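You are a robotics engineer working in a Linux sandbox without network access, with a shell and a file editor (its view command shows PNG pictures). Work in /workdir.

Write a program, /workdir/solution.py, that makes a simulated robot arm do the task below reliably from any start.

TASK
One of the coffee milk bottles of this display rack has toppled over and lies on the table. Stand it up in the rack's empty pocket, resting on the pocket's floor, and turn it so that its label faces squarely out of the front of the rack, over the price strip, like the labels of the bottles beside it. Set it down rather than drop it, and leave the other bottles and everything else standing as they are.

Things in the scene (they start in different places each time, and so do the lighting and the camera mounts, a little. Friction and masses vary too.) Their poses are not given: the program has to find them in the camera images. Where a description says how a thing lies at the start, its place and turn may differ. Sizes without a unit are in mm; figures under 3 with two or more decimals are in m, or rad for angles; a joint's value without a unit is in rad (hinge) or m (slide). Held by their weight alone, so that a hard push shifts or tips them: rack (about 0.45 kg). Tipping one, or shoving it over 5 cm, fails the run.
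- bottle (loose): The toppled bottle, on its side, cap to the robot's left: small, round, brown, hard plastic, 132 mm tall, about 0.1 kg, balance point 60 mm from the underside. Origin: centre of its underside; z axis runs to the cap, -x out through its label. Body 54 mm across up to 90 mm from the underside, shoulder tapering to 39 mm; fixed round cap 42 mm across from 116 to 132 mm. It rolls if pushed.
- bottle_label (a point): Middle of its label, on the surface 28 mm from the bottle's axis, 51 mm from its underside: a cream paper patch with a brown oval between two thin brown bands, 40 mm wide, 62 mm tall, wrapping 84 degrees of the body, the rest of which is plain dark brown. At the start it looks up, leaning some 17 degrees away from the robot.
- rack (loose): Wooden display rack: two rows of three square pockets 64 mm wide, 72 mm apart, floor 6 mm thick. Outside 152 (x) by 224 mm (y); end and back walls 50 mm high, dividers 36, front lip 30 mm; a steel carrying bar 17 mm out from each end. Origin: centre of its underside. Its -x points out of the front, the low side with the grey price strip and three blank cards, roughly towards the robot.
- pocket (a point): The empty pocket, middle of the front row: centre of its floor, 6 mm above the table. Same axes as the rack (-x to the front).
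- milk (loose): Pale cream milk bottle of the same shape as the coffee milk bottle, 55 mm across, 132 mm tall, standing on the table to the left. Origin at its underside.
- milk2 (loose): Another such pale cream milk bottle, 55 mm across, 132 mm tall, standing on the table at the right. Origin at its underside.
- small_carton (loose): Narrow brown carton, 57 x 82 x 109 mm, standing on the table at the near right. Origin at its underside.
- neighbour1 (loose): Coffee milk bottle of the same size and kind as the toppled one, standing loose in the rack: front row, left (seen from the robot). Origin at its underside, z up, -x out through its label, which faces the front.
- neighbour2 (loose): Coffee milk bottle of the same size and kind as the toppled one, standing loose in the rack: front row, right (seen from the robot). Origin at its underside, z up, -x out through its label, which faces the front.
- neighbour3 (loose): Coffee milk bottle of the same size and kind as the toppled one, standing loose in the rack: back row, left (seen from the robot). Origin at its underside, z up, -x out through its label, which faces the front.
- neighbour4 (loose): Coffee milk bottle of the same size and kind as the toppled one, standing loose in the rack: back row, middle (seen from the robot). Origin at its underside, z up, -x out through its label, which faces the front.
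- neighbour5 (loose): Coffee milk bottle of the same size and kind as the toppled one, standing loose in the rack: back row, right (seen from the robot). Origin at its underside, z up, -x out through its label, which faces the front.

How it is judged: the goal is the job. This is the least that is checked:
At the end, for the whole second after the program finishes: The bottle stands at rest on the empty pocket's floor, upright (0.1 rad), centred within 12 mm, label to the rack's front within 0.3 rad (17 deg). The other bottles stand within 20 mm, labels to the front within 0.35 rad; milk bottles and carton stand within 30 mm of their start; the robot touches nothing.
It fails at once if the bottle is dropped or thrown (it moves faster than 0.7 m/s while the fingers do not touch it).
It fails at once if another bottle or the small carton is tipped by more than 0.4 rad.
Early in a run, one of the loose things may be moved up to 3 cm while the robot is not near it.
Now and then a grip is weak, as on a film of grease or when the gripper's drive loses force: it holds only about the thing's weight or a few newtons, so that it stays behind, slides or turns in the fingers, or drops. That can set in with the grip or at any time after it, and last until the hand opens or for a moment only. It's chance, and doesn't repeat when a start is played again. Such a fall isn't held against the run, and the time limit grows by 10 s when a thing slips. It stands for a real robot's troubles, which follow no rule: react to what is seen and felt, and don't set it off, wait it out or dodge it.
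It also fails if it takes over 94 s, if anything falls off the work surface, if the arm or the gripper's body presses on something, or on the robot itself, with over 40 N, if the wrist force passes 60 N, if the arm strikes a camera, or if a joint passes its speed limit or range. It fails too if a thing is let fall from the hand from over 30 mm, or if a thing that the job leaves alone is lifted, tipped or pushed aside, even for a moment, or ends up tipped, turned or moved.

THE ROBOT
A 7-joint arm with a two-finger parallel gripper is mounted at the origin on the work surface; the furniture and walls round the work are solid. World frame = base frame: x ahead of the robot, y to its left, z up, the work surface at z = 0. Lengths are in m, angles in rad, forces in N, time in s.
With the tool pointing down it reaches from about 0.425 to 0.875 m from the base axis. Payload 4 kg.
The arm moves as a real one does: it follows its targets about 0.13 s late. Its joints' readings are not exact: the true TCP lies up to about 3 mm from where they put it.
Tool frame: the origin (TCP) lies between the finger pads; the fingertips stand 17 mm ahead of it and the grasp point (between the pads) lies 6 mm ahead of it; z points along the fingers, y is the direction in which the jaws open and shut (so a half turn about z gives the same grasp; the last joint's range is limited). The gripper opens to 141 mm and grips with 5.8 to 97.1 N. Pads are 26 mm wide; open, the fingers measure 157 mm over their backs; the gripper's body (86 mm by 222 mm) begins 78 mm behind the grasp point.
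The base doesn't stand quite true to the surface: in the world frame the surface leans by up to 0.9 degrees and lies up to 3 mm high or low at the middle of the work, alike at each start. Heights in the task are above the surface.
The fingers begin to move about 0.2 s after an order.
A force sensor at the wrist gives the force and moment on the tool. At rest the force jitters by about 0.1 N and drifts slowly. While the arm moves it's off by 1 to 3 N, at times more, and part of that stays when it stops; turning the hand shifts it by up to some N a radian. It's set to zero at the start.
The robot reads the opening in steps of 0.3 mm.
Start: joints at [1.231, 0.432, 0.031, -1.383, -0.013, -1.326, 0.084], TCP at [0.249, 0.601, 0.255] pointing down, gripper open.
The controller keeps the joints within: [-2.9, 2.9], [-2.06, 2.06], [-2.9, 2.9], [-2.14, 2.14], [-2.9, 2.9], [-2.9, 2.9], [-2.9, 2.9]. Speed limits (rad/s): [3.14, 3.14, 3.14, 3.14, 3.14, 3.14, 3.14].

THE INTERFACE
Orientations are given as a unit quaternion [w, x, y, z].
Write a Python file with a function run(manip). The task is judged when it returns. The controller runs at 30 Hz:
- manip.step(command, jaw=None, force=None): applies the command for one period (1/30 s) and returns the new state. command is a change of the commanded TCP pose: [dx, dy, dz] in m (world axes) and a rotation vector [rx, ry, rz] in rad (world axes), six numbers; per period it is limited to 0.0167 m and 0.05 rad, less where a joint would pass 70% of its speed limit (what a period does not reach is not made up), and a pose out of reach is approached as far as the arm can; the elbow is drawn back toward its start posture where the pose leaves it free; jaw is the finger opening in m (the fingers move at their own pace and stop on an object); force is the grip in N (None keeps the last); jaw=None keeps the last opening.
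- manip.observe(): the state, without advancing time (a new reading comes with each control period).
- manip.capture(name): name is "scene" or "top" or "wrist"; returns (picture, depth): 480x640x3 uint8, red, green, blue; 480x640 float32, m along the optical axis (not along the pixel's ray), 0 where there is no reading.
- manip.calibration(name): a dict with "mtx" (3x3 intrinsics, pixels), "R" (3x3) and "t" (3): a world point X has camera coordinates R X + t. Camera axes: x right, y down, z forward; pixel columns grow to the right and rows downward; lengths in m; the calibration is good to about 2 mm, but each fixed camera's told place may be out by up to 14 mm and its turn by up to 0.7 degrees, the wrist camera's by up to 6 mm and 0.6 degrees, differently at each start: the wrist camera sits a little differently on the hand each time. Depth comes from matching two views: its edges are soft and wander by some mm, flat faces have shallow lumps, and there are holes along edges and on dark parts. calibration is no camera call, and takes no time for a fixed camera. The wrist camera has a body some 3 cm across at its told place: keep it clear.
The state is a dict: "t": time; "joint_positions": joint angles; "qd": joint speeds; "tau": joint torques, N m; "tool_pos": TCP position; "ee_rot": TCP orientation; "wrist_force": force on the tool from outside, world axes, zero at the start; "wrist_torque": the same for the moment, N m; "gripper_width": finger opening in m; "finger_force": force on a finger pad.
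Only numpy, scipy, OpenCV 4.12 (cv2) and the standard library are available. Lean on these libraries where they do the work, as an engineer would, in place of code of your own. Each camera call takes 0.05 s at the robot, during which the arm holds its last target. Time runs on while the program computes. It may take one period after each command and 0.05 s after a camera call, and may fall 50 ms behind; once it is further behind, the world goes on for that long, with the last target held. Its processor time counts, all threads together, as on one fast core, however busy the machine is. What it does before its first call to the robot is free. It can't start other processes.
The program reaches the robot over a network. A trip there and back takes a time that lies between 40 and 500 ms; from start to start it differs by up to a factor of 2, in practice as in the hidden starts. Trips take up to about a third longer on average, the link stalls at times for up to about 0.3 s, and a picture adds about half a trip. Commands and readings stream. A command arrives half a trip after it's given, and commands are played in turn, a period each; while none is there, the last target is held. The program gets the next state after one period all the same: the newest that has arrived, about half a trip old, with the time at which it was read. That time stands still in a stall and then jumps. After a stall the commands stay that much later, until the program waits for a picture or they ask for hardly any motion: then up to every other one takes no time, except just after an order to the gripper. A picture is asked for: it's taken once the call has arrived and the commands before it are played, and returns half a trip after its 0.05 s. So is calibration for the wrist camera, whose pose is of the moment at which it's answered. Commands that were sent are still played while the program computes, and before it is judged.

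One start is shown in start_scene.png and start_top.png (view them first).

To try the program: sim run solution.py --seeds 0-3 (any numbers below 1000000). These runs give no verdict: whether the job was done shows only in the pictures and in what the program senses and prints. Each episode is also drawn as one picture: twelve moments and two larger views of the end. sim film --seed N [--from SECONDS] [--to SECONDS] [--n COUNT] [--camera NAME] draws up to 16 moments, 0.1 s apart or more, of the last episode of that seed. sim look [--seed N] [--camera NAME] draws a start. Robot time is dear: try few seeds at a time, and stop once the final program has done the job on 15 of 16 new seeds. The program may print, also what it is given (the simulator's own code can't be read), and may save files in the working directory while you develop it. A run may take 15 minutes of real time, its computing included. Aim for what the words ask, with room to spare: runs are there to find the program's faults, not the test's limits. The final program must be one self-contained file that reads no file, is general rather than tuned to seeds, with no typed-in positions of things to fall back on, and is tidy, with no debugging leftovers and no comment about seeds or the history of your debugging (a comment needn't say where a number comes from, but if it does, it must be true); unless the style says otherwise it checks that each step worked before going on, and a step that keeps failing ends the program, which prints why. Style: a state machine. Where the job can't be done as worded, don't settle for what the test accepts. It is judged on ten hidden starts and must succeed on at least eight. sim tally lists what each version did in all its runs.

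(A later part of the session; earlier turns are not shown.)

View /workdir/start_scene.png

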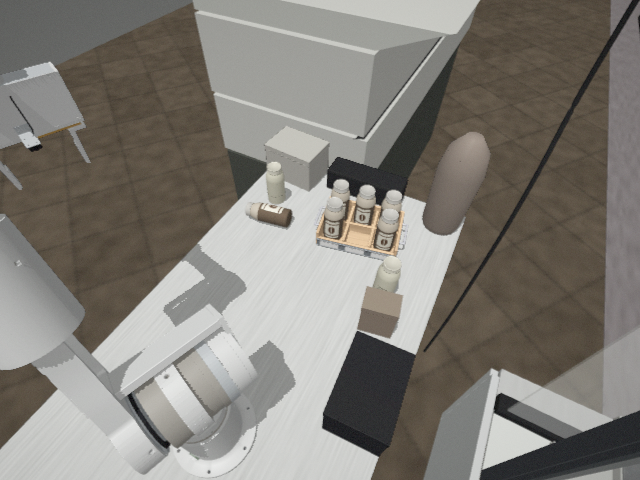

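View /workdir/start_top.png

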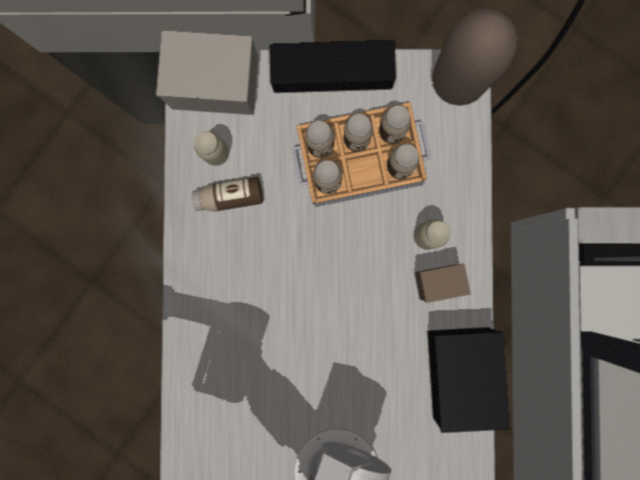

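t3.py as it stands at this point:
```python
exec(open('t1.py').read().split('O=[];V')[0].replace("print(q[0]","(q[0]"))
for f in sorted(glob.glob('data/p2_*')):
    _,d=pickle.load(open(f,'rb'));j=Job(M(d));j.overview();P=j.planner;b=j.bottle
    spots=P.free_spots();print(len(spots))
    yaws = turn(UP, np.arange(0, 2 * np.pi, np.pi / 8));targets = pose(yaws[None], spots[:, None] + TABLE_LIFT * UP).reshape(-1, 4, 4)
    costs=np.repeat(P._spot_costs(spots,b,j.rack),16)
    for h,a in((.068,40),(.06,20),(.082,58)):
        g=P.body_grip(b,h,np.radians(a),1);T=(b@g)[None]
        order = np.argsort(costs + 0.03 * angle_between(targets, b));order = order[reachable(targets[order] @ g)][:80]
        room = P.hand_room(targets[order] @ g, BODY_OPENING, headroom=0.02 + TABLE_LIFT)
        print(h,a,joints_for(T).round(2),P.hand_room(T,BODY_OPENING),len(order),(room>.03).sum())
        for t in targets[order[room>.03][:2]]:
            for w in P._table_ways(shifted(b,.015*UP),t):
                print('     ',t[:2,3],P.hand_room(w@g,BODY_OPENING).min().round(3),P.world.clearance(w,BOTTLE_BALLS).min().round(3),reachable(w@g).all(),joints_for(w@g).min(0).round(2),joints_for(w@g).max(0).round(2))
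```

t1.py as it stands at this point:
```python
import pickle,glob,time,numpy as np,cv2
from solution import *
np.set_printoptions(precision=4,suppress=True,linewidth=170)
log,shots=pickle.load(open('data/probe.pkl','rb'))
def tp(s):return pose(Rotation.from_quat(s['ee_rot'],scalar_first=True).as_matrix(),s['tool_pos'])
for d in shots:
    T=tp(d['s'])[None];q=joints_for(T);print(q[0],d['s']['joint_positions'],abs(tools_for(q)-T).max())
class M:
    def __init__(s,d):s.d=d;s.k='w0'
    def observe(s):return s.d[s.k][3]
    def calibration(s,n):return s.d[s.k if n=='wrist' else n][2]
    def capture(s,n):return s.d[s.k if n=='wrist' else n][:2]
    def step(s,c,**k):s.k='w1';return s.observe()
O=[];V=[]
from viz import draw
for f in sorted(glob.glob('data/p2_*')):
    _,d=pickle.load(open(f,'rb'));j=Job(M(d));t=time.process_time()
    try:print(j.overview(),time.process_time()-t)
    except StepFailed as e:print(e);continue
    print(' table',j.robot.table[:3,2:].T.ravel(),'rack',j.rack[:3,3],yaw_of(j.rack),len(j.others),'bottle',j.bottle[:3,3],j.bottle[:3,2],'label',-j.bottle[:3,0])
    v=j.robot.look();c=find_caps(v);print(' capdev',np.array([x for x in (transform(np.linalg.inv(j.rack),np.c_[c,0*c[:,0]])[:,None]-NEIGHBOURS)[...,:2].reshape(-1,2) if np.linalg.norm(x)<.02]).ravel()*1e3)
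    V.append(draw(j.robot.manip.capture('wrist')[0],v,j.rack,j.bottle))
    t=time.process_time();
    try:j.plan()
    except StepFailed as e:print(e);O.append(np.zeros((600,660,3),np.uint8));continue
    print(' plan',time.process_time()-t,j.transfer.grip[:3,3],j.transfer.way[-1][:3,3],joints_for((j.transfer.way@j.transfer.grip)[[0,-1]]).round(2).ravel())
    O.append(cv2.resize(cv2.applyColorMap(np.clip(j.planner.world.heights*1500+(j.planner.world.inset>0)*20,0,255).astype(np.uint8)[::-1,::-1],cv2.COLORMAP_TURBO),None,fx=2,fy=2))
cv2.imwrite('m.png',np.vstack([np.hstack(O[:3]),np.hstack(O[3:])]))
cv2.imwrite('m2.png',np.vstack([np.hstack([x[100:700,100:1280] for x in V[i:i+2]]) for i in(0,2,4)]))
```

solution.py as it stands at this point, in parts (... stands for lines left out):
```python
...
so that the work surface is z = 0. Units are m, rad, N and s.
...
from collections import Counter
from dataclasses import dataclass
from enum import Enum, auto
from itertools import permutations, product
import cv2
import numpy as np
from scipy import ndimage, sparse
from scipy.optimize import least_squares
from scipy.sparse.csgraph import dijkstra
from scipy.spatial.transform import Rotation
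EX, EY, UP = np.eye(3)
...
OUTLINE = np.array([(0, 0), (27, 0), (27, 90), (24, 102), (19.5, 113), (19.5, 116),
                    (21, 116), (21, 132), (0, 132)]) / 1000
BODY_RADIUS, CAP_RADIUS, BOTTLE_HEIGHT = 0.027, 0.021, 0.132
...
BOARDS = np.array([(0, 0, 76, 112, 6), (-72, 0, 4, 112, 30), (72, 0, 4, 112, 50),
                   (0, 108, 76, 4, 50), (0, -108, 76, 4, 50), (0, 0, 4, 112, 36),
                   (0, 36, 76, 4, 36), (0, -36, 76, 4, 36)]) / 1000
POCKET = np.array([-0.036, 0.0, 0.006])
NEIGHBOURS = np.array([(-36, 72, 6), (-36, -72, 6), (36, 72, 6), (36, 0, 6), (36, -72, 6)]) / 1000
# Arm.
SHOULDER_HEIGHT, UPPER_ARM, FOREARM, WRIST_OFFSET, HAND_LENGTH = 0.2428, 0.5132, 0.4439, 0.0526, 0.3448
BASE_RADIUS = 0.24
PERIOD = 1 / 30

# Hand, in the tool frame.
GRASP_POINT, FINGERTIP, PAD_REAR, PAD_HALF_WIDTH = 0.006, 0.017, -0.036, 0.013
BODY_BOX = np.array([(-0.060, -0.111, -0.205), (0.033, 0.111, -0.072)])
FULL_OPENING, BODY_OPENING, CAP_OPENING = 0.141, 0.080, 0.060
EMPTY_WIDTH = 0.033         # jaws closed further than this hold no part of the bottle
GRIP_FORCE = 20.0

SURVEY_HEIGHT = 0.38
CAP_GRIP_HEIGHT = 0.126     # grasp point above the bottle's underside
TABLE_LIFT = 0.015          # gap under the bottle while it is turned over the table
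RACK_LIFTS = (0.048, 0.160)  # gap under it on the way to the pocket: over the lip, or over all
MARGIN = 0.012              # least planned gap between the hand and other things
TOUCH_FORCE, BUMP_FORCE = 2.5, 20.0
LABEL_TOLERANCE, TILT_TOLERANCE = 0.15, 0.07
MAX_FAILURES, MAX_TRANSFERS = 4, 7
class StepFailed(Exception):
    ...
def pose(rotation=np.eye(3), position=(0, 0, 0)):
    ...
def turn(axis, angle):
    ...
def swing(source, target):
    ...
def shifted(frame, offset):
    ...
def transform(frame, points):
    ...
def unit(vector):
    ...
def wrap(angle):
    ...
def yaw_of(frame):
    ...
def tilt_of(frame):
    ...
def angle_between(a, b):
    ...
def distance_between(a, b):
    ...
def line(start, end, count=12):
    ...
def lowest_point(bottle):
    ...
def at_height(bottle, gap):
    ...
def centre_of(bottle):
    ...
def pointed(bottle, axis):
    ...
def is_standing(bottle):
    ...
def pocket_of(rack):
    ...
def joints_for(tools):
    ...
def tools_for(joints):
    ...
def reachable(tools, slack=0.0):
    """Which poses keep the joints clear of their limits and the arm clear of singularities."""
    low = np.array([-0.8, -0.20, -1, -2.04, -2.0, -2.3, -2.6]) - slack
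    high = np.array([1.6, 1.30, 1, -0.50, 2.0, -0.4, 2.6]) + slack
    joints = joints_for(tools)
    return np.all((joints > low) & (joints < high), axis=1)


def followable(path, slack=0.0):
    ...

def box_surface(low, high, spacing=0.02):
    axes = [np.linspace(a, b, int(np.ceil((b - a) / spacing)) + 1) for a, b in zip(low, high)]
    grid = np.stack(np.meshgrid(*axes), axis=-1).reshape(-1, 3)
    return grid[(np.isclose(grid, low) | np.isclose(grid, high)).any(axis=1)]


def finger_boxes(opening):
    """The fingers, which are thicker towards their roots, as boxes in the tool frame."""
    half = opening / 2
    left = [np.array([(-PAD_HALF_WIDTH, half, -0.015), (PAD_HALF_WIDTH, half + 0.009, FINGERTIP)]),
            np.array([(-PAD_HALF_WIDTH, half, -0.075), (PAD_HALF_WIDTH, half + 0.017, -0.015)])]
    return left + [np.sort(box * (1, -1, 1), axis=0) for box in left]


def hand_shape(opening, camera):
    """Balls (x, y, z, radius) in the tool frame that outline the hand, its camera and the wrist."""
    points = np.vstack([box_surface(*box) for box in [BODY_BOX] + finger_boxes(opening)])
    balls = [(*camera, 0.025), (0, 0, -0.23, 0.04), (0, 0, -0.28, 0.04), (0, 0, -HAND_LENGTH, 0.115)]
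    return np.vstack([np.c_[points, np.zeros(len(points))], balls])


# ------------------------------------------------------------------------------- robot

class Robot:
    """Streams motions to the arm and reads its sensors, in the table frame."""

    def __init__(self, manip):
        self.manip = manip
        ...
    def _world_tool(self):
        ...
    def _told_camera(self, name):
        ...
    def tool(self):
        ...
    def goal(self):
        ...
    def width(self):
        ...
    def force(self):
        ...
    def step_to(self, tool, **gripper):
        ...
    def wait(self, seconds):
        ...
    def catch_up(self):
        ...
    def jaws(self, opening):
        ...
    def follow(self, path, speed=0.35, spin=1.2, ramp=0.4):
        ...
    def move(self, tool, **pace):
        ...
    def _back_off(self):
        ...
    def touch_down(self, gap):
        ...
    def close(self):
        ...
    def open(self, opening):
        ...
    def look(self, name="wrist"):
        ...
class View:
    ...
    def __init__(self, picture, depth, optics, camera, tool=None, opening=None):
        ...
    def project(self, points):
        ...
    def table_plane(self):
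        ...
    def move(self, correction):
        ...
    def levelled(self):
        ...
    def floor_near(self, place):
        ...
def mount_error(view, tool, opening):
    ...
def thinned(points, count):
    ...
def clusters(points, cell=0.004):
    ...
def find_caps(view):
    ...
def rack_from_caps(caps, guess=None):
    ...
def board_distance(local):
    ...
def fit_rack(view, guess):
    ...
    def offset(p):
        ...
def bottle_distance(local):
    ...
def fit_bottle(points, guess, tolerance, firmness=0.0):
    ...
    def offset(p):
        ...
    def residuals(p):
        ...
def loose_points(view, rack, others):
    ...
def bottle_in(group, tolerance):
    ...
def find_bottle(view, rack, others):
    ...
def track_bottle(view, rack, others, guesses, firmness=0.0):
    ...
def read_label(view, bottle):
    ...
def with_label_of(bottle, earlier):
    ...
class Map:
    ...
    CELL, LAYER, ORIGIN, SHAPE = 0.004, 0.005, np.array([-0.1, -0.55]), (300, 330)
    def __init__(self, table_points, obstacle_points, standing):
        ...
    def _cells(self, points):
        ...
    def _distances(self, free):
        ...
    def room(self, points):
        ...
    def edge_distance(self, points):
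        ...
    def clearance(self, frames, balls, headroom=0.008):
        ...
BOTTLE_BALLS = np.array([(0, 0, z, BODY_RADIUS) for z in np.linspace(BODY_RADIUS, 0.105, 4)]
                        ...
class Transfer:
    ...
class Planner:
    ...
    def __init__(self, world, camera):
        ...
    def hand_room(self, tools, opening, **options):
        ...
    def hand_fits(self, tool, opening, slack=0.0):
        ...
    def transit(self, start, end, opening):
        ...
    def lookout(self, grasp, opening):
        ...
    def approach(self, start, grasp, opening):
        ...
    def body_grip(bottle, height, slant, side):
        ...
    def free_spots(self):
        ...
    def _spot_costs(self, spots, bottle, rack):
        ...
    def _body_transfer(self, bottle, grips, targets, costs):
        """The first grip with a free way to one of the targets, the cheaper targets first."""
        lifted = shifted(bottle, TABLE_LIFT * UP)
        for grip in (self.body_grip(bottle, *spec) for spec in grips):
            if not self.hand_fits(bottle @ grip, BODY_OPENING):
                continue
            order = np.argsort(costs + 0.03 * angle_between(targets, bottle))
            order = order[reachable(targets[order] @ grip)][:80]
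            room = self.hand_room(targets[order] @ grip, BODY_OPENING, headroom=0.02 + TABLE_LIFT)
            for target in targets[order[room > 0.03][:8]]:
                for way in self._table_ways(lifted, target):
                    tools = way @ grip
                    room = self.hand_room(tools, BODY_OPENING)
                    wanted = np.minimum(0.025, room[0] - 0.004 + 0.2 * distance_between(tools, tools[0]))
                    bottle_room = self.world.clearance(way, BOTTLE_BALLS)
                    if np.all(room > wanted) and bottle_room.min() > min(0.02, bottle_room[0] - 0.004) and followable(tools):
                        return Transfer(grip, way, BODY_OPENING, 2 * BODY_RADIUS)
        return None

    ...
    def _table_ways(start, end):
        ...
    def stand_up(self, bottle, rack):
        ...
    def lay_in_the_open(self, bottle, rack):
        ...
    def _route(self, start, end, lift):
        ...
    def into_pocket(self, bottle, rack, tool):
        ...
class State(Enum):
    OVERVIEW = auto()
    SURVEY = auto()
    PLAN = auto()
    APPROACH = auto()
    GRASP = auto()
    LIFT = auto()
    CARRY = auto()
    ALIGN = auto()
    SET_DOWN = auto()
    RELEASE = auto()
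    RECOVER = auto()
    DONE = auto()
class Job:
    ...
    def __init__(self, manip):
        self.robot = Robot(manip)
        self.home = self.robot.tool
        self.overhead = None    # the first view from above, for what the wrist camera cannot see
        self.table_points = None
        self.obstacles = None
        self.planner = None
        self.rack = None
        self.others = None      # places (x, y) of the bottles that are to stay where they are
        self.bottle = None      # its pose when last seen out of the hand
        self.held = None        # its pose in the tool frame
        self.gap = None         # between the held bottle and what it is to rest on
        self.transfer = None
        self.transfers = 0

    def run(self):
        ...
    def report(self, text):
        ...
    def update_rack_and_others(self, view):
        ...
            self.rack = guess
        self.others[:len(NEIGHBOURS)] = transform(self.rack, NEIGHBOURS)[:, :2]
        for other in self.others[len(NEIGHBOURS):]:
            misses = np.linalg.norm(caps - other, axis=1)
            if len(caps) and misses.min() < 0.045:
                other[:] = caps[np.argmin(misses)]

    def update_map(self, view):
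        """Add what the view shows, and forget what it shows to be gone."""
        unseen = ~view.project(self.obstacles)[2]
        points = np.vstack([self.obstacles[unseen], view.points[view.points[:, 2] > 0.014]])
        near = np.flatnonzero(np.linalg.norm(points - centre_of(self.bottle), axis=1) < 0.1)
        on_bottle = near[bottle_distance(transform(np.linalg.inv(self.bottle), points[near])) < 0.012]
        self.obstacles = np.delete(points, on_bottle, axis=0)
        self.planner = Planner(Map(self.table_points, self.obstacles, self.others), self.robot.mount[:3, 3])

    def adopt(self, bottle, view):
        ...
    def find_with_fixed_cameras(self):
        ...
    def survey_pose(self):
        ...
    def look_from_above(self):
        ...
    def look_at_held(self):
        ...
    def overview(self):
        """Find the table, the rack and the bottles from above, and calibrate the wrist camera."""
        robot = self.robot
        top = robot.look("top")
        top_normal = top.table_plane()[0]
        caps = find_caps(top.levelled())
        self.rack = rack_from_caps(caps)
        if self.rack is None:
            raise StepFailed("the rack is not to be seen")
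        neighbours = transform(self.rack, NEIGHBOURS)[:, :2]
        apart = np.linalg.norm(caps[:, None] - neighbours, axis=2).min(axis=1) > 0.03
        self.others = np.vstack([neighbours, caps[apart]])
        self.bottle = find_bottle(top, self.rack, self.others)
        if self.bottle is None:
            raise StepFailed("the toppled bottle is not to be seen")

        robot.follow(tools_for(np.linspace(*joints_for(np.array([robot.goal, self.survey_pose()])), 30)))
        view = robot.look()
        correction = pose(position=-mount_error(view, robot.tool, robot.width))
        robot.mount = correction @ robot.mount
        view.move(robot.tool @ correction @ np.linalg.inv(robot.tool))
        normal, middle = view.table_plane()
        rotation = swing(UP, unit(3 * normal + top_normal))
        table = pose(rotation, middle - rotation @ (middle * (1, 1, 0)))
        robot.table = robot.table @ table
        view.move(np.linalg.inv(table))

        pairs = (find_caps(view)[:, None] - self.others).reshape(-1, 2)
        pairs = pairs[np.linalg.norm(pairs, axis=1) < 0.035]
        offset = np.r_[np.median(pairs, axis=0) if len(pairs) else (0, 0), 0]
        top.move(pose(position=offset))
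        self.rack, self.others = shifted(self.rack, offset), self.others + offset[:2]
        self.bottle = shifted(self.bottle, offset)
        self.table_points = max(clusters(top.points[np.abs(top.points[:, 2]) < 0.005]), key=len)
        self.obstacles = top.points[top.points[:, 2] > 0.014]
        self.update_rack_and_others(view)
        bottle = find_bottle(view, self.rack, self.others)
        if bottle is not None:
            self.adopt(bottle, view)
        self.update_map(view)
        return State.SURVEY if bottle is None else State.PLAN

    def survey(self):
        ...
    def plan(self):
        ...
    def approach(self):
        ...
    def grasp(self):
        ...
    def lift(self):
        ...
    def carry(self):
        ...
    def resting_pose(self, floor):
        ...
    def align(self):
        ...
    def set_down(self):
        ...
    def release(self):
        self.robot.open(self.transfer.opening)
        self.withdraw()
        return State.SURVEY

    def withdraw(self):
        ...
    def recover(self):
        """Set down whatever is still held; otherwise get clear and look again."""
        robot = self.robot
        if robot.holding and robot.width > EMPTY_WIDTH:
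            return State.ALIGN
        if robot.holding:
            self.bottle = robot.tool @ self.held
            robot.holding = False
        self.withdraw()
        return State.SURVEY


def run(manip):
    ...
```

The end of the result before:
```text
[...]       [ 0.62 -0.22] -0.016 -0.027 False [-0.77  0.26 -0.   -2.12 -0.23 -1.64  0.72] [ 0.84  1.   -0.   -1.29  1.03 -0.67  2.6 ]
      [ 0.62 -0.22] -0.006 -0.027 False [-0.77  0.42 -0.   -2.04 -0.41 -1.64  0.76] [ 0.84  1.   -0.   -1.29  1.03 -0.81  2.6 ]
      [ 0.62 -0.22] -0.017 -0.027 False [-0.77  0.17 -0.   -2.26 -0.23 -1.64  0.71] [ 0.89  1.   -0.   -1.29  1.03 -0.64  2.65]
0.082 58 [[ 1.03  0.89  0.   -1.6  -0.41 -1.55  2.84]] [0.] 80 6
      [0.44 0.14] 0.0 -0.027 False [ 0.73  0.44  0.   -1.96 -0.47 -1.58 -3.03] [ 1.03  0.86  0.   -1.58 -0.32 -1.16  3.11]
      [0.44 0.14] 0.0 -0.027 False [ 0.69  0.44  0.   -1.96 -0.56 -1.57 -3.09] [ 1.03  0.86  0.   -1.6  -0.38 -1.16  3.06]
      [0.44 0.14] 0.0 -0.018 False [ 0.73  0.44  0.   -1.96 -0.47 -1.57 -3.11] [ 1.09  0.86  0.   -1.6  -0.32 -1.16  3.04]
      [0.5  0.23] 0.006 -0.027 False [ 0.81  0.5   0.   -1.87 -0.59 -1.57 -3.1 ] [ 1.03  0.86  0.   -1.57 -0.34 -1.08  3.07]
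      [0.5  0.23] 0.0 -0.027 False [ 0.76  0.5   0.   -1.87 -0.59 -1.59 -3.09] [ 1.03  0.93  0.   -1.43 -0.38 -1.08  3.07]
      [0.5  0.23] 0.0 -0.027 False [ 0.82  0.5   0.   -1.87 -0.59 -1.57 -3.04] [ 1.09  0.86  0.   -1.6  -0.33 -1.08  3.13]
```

```bash
cd /workdir; cat > t3.py <<'E'
exec(open('t1.py').read().split('O=[];V')[0].replace("print(q[0]","(q[0]"))
for f in sorted(glob.glob('data/p2_*')):
    _,d=pickle.load(open(f,'rb'));j=Job(M(d));j.overview();P=j.planner;b=j.bottle
    print(b[:3,3],b[:3,2],j.others[5:])
    for h,a in((.068,40),(.06,20),(.06,0)):
        g=P.body_grip(b,h,np.radians(a),1);T=(b@g)[None];H=P.hands[BODY_OPENING]
        pts=transform(T,H[:,:3])[0];pts[:,2]-=H[:,3];r=P.world.room(pts-.008*UP)-H[:,3];k=r.argmin();print('  ',a,r[k],H[k],pts[k])
E
python3 t3.py; python3 -c "
import pickle,cv2,numpy as np
log,shots=pickle.load(open('data/probe.pkl','rb'))
c=lambda k,n,y,x:cv2.resize(shots[k][n][0][y:y+200,x:x+200,::-1],None,fx=4,fy=4,interpolation=cv2.INTER_CUBIC)
cv2.imwrite('m.png',np.vstack([np.hstack([c(4,'top',130,120),c(6,'top',130,120)]),np.hstack([c(4,'scene',10,130),c(6,'scene',30,130)])]))"
```

View /workdir/m.png

```text
[0.5707 0.0697 0.0282] [ 0.103   0.9945 -0.0183] [[ 0.4678 -0.239 ]
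 [ 0.6472  0.274 ]]
   40 0.0 [-0.06  -0.111 -0.167  0.   ] [0.7044 0.2839 0.118 ]
   20 0.0 [-0.06  -0.111 -0.129  0.   ] [0.698  0.2219 0.1315]
   0 0.004000000189989805 [-0.06  -0.111 -0.091  0.   ] [0.6936 0.1794 0.123 ]
[0.4457 0.186  0.0274] [-0.1249  0.9921 -0.0122] [[ 0.4371 -0.2102]
 [ 0.6452  0.1854]]
   40 0.09347598999738693 [ 0.013 -0.049  0.017  0.   ] [0.488  0.2427 0.0267]
   20 0.0871007889509201 [ 0.013 -0.049  0.017  0.   ] [0.4888 0.2358 0.0209]
   0 0.07351319491863251 [ 0.033 -0.111 -0.091  0.   ] [0.5523 0.2279 0.124 ]
[0.5828 0.0597 0.0282] [-0.3014  0.9534 -0.0154] [[ 0.4597 -0.2275]
 [ 0.648   0.267 ]]
   40 0.0 [-0.06  -0.111 -0.11   0.   ] [0.6316 0.2736 0.0756]
   20 0.0 [-0.06  -0.111 -0.129  0.   ] [0.6392 0.2497 0.132 ]
   0 0.028787601739168167 [-0.06  -0.111 -0.11   0.   ] [0.652  0.2093 0.1423]
[0.5744 0.1661 0.0278] [ 0.0806  0.9966 -0.0191] [[ 0.4308 -0.1854]
 [ 0.6498  0.2933]]
   40 0.0 [-0.0228 -0.0925 -0.072   0.    ] [0.6776 0.2947 0.0703]
   20 0.0 [-0.06  -0.074 -0.11   0.   ] [0.6609 0.3174 0.1133]
   0 0.0 [-0.06  -0.074 -0.11   0.   ] [0.658  0.2819 0.1415]
[0.4047 0.2113 0.027 ] [-0.1449  0.9893 -0.016 ] [[ 0.4172 -0.2306]
 [ 0.627   0.2424]]
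   40 0.05678759887814522 [ 0.013 -0.04   0.017  0.   ] [0.4369 0.2675 0.0261]
   20 0.052787601947784424 [ 0.013 -0.04   0.017  0.   ] [0.4379 0.2606 0.0204]
   0 0.052787601947784424 [ 0.013 -0.04  -0.015  0.   ] [0.4374 0.2639 0.0472]
[0.3818 0.1957 0.0215] [0.0287 0.9979 0.0577] [[ 0.4433 -0.2043]
 [ 0.6383  0.2355]]
   40 0.0 [ 0.013 -0.04   0.017  0.   ] [0.4232 0.2454 0.0243]
   20 0.0 [ 0.013 -0.04   0.001  0.   ] [0.4232 0.2434 0.0334]
   0 0.0 [ 0.013 -0.04  -0.015  0.   ] [0.4231 0.2403 0.0451]
```

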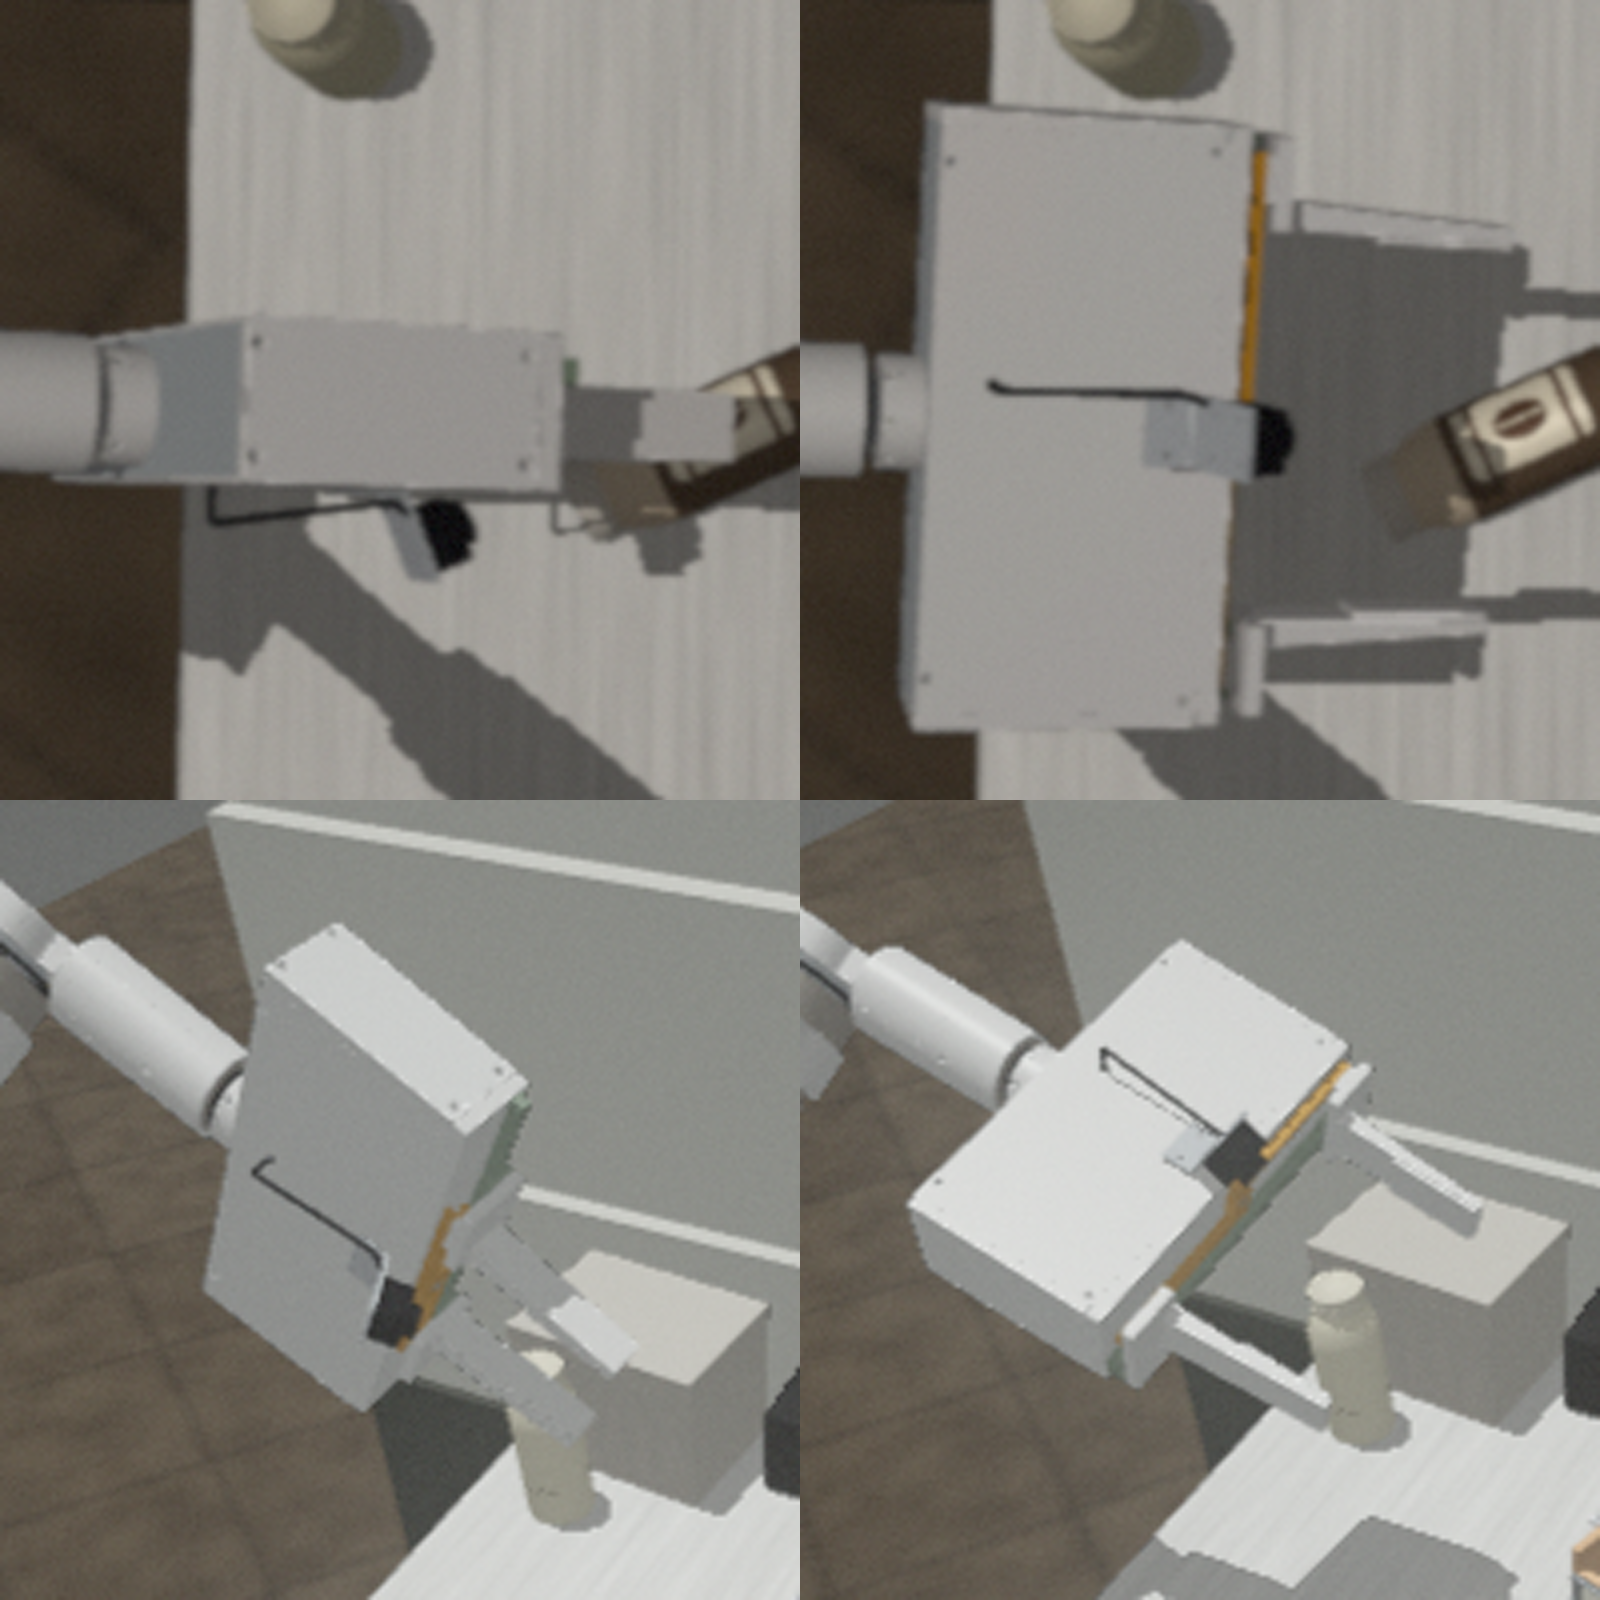

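```bash
cd /workdir; cat > ed.py <<'E'
def edit(*pairs,f='solution.py'):
    s=open(f).read()
    for a,b in pairs:
        assert s.count(a)==1,(s.count(a),a)
        s=s.replace(a,b)
    open(f,'w').write(s)
E
python3 - <<'E'
from ed import edit
s=open('solution.py').read()
a=s.index("def finger_boxes");b=s.index("# ------------------------------------------------------------------------------- robot")
edit((s[a:b],'''def finger_boxes(opening):
    left = np.array([(-PAD_HALF_WIDTH, opening / 2, BODY_BOX[1, 2]), (PAD_HALF_WIDTH, opening / 2 + 0.010, FINGERTIP)])
    return [left, np.sort(left * (1, -1, 1), axis=0)]


def hand_shape(opening, camera):
    """Balls (x, y, z, radius) in the tool frame that outline the hand, its camera and the wrist."""
    body = box_surface(*BODY_BOX)
    body[:, 0] -= (body[:, 0] < 0) * np.interp(np.abs(body[:, 1]), (0.03, 0.111), (FITTING, 0))
    points = np.vstack([body] + [box_surface(*box) for box in finger_boxes(opening)])
    balls = [(*camera, 0.025), (0, 0, -0.23, 0.04), (0, 0, -0.28, 0.04), (0, 0, -HAND_LENGTH, 0.115)]
    return np.vstack([np.c_[points, np.zeros(len(points))], balls])


'''),
("BODY_BOX = np.array([(-0.060, -0.111, -0.205), (0.033, 0.111, -0.072)])","BODY_BOX = np.array([(-0.031, -0.111, -0.205), (0.029, 0.111, -0.072)])\nFITTING = 0.031             # stands out this far from the middle of the body's -x side"),
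("-2.0, -2.3, -2.6]) - slack","-2.0, -2.3, -2.78]) - slack"),("2.0, -0.4, 2.6]) + slack","2.0, -0.4, 2.78]) + slack"),
('''            order = np.argsort(costs + 0.03 * angle_between(targets, bottle))
            order = order[reachable(targets[order] @ grip)][:80]
''','''            spins = joints_for(np.concatenate([bottle[None], targets]) @ grip)[:, 6]
            order = np.argsort(costs + 0.02 * (angle_between(targets, bottle) + np.abs(spins[1:] - spins[0])))
            order = order[reachable(targets[order] @ grip) & (np.abs(spins[1:] - spins[0])[order] < 4.0)][:150]
'''),
('''        self.obstacles = top.points[top.points[:, 2] > 0.014]
''','''        self.obstacles = self.without_bottle(top.points[top.points[:, 2] > 0.014], 0.02)
'''),
('''        points = np.vstack([self.obstacles[unseen], view.points[view.points[:, 2] > 0.014]])
        near = np.flatnonzero(np.linalg.norm(points - centre_of(self.bottle), axis=1) < 0.1)
        on_bottle = near[bottle_distance(transform(np.linalg.inv(self.bottle), points[near])) < 0.012]
        self.obstacles = np.delete(points, on_bottle, axis=0)
''','''        points = np.vstack([self.obstacles[unseen], view.points[view.points[:, 2] > 0.014]])
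        self.obstacles = self.without_bottle(points, 0.012)
'''),
('''    def update_map(self, view):''','''    def without_bottle(self, points, band):
        near = np.flatnonzero(np.linalg.norm(points - centre_of(self.bottle), axis=1) < 0.1)
        on_bottle = bottle_distance(transform(np.linalg.inv(self.bottle), points[near])) < band
        return np.delete(points, near[on_bottle], axis=0)

    def update_map(self, view):'''),
("        self.overhead = None    # the first view from above, for what the wrist camera cannot see\n",""),
('''        self.withdraw()
        return State.SURVEY

    def withdraw''','''        self.withdraw()
        return State.SURVEY if is_standing(self.bottle) else State.PLAN

    def withdraw'''))
E
cat > t4.py <<'E'
import sys
exec(open('t1.py').read().split('O=[];V')[0].replace("print(q[0]","(q[0]"))
_,d=pickle.load(open(sorted(glob.glob('data/p2_*'))[0],'rb'));j=Job(M(d));j.overview()
O=j.obstacles;fixed=O[(O[:,0]>.685)|(O[:,0]<.28)];fixed=fixed[~((fixed[:,0]<.7)&(fixed[:,0]>.5)&(fixed[:,1]<.1)&(fixed[:,2]<.15))]
wood=np.vstack([box_surface(np.array([x-a,y-b,0]),np.array([x+a,y+b,h]),.003) for x,y,a,b,h in BOARDS[1:]]+[box_surface(np.array([-.04,s*.129-.003,.03]),np.array([.04,s*.129+.003,.035]),.003) for s in(1,-1)])
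rng=np.random.default_rng(1);U=rng.uniform;C=Counter();anyh=len(sys.argv)>1;TT=[]
for n in range(120):
    while 1:
        rack=pose(turn(UP,U(-.3,.3)),[U(.52,.61),U(-.16,.04),0]);W=transform(rack,wood)
        h=U(-np.pi,np.pi) if anyh else np.pi/2+U(-.5,.6);b=pointed(pose(position=[U(.37,.59),U(.12,.28) if not anyh else U(-.05,.28),.027-.066]),np.array([np.cos(h),np.sin(h),0]))
        m=np.array([[U(.62,.655),U(.16,.31)],[U(.35,.48),U(-.25,-.07)]]);mp=np.c_[m,[.027,.027]]
        if bottle_distance(transform(np.linalg.inv(b),W)).min()>.02 and bottle_distance(transform(np.linalg.inv(b),mp)).min()>.045 and np.linalg.norm(W[:,None,:2]-m,axis=2).min()>.05:break
    cart=box_surface(np.array([.3,-.24,0]),np.array([.35,-.16,.109]),.003)
    P=Planner(Map(j.table_points,np.vstack([fixed,W,cart]),np.vstack([transform(rack,NEIGHBOURS)[:,:2],m])),j.robot.mount[:3,3])
    seq=[];b0=b
    for k in range(4):
        t0=time.process_time()
        if is_standing(b):
            t=P.into_pocket(b,rack,pose(turn(EX,np.pi),[.5,.1,.38]));seq.append('P%.0f'%(t.way[-1][2,3]*1e3) if t else 'Pfail');TT.append(time.process_time()-t0);break
        t=P.stand_up(b,rack)
        if t:seq.append('S');g=np.linalg.inv(t.grip);C['g',round(np.degrees(np.arcsin(-t.grip[2,2]))),int(np.sign(-t.grip[2,0]))]+=1
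        else:
            t=P.lay_in_the_open(b,rack);seq.append('L' if t else 'Lfail')
        TT.append(time.process_time()-t0)
        if not t:break
        b=at_height(t.way[-1],0)
    C[' '.join(seq)]+=1
    if 'fail' in seq[-1] or len(seq)>3:print(seq,centre_of(b0),round(np.degrees(h)),centre_of(b),m.ravel(),rack[:2,3])
print(C,np.mean(TT),max(TT))
E
export OMP_NUM_THREADS=1 OPENBLAS_NUM_THREADS=1; python3 t4.py; python3 t4.py any; python3 t1.py | grep -A1 going
```

```text
['Lfail'] [0.5799 0.2474 0.027 ] 122 [0.5799 0.2474 0.027 ] [ 0.6435  0.2868  0.472  -0.2459] [ 0.5683 -0.0698]
['L', 'L', 'L', 'L'] [0.4134 0.1963 0.027 ] 123 [0.41  0.17  0.027] [ 0.6335  0.2521  0.3825 -0.2319] [0.605  0.0025]
['Lfail'] [0.3778 0.1257 0.027 ] 107 [0.3778 0.1257 0.027 ] [ 0.6216  0.2903  0.3934 -0.1926] [ 0.5275 -0.097 ]
['L', 'L', 'S', 'P48'] [0.5738 0.1272 0.027 ] 103 [0.41  0.17  0.066] [ 0.6487  0.1955  0.4541 -0.1344] [ 0.5985 -0.1056]
['Lfail'] [0.5701 0.2559 0.027 ] 120 [0.5701 0.2559 0.027 ] [ 0.6299  0.3039  0.376  -0.1777] [ 0.5345 -0.0426]
Counter({('g', 40, 1): 87, 'S P48': 52, 'S P160': 33, 'L S P48': 25, ('g', 40, -1): 11, ('g', 30, 1): 6, 'L S P160': 5, ('g', 50, -1): 4, ('g', 30, -1): 3, 'Lfail': 3, ('g', 50, 1): 3, 'L L L L': 1, 'L L S P48': 1, ('g', 20, -1): 1, ('g', 58, 1): 1}) 0.045350373738007384 0.40981237599999965
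['Lfail'] [ 0.4121 -0.0231  0.027 ] 109 [ 0.4121 -0.0231  0.027 ] [ 0.6499  0.2892  0.4639 -0.1651] [ 0.5908 -0.1217]
['L', 'L', 'L', 'L'] [0.3974 0.1921 0.027 ] 125 [0.41  0.17  0.027] [ 0.6266  0.2189  0.3801 -0.0986] [ 0.5561 -0.101 ]
['Lfail'] [0.5799 0.2129 0.027 ] 165 [0.5799 0.2129 0.027 ] [ 0.6435  0.2868  0.472  -0.2459] [ 0.5683 -0.0698]
['Lfail'] [0.4134 0.1075 0.027 ] 173 [0.4134 0.1075 0.027 ] [ 0.6335  0.2521  0.3825 -0.2319] [0.605  0.0025]
['L', 'L', 'L', 'L'] [0.4335 0.2076 0.027 ] -173 [0.41  0.17  0.027] [ 0.6207  0.1847  0.3904 -0.1542] [ 0.5577 -0.107 ]
['L', 'L', 'L', 'L'] [0.4022 0.2344 0.027 ] 131 [0.41  0.17  0.027] [ 0.6351  0.201   0.3946 -0.0712] [ 0.5894 -0.019 ]
['Lfail'] [0.3721 0.0579 0.027 ] -171 [0.3721 0.0579 0.027 ] [ 0.6526  0.2787  0.4003 -0.0956] [0.6003 0.021 ]
['Lfail'] [0.3916 0.0441 0.027 ] 36 [0.3916 0.0441 0.027 ] [ 0.6534  0.2585  0.3974 -0.157 ] [ 0.5957 -0.0691]
['Lfail'] [0.4528 0.1097 0.027 ] 7 [0.4528 0.1097 0.027 ] [ 0.6436  0.2789  0.3567 -0.1813] [ 0.5323 -0.0779]
['L', 'L', 'L', 'L'] [0.4352 0.0614 0.027 ] -130 [0.44  0.14  0.027] [ 0.6353  0.2046  0.3917 -0.1668] [ 0.5545 -0.1548]
['Lfail'] [ 0.4057 -0.0164  0.027 ] -174 [ 0.4057 -0.0164  0.027 ] [ 0.6324  0.2134  0.4474 -0.1187] [ 0.5875 -0.0038]
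['Lfail'] [0.5701 0.2303 0.027 ] 156 [0.5701 0.2303 0.027 ] [ 0.6299  0.3039  0.376  -0.1777] [ 0.5345 -0.0426]
['Lfail'] [0.551  0.1748 0.027 ] -42 [0.551  0.1748 0.027 ] [ 0.6432  0.2622  0.3954 -0.0736] [ 0.5685 -0.1312]
['L', 'L', 'L', 'L'] [0.3985 0.2365 0.027 ] 118 [0.41  0.2   0.027] [ 0.6342  0.2879  0.3697 -0.2413] [ 0.5571 -0.0703]
['Lfail'] [0.5802 0.1594 0.027 ] -20 [0.5802 0.1594 0.027 ] [ 0.6377  0.2305  0.469  -0.2486] [ 0.6027 -0.1262]
['Lfail'] [0.5447 0.1793 0.027 ] 82 [0.5447 0.1793 0.027 ] [ 0.6262  0.164   0.4221 -0.223 ] [ 0.5498 -0.1387]
['Lfail'] [0.5079 0.0523 0.027 ] -163 [0.5079 0.0523 0.027 ] [ 0.6393  0.1983  0.4397 -0.2274] [ 0.6057 -0.1236]
['Lfail'] [0.3949 0.0366 0.027 ] -155 [0.3949 0.0366 0.027 ] [ 0.6383  0.1759  0.3972 -0.2174] [ 0.5867 -0.0721]
['Lfail'] [ 0.4011 -0.041   0.027 ] 15 [ 0.4011 -0.041   0.027 ] [ 0.6541  0.1646  0.3567 -0.1675] [ 0.5911 -0.0475]
['Lfail'] [ 0.426  -0.0175  0.027 ] 96 [ 0.426  -0.0175  0.027 ] [ 0.621   0.2382  0.4481 -0.2265] [0.5647 0.0334]
['L', 'L', 'L', 'L'] [0.4301 0.0851 0.027 ] -122 [0.44  0.14  0.027] [ 0.6272  0.2146  0.3873 -0.2305] [ 0.5618 -0.1527]
['L', 'L', 'L', 'L'] [0.4212 0.0954 0.027 ] -147 [0.41  0.2   0.027] [ 0.6366  0.1922  0.3839 -0.1917] [ 0.5796 -0.0807]
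['Lfail'] [0.4539 0.0398 0.027 ] -136 [0.4539 0.0398 0.027 ] [ 0.6548  0.292   0.4606 -0.2303] [ 0.6018 -0.0399]
['Lfail'] [ 0.4135 -0.0381  0.027 ] -85 [ 0.4135 -0.0381  0.027 ] [ 0.6203  0.215   0.3752 -0.1593] [0.5922 0.013 ]
['Lfail'] [0.5009 0.1011 0.027 ] -11 [0.5009 0.1011 0.027 ] [ 0.6401  0.2182  0.4048 -0.1941] [ 0.5388 -0.101 ]
['Lfail'] [ 0.439  -0.0408  0.027 ] -86 [ 0.439  -0.0408  0.027 ] [ 0.6233  0.2095  0.3623 -0.246 ] [0.5803 0.005 ]
['Lfail'] [ 0.3785 -0.0126  0.027 ] 119 [ 0.3785 -0.0126  0.027 ] [ 0.6543  0.2413  0.3646 -0.2491] [0.608  0.0355]
['L', 'L', 'L', 'L'] [0.4037 0.0563 0.027 ] 138 [0.41  0.17  0.027] [ 0.6525  0.298   0.4753 -0.124 ] [0.6042 0.0255]
['Lfail'] [ 0.3957 -0.0499  0.027 ] -48 [ 0.3957 -0.0499  0.027 ] [ 0.6492  0.284   0.3669 -0.2005] [ 0.5562 -0.0345]
['Lfail'] [ 0.3718 -0.0304  0.027 ] 21 [ 0.3718 -0.0304  0.027 ] [ 0.6458  0.2369  0.3585 -0.1199] [ 0.6043 -0.0866]
['L', 'L', 'L', 'L'] [0.4101 0.1455 0.027 ] 162 [0.41  0.17  0.027] [ 0.6507  0.2538  0.3588 -0.203 ] [0.6012 0.0376]
['Lfail'] [0.3859 0.0332 0.027 ] 166 [0.3859 0.0332 0.027 ] [ 0.649   0.2835  0.4571 -0.219 ] [0.5901 0.0198]
Counter({('g', 40, 1): 48, 'L S P48': 28, 'S P48': 27, 'S P160': 23, 'Lfail': 23, 'L S P160': 10, 'L L L L': 9, ('g', 30, 1): 9, ('g', 20, 1): 8, ('g', 15, 1): 5, ('g', 40, -1): 5, ('g', 50, 1): 3, ('g', 50, -1): 3, ('g', 15, -1): 3, ('g', 58, -1): 2, ('g', 20, -1): 1, ('g', 30, -1): 1}) 0.03790510157142859 0.4061607330000001
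[  4.9 s] Bottle at [0.577 0.135 0.027]: going to lay it in the open
 plan 0.046172694999999986 [-0.0058  0.0017  0.06  ] [0.47  0.104 0.042] [ 0.32  0.53  0.   -1.77 -0.02 -0.85  2.01  0.44  0.39  0.   -2.01  0.   -0.75  2.01]
--
[  5.3 s] Bottle at [0.437 0.252 0.027]: going to stand it up
 plan 0.04201799100000003 [-0.0044  0.0012  0.0719] [0.41  0.17  0.015] [ 0.94  0.7   0.   -1.76 -0.49 -1.28  2.67  0.8   0.72  0.   -1.71 -0.37 -1.53 -0.32]
--
[  4.6 s] Bottle at [0.563 0.123 0.027]: going to lay it in the open
 plan 0.14383053 [-0.0058  0.0016  0.06  ] [0.53  0.044 0.042] [ 0.3   0.5   0.   -1.81 -0.02 -0.83  1.58  0.29  0.45  0.   -1.9   0.   -0.79  1.86]
```

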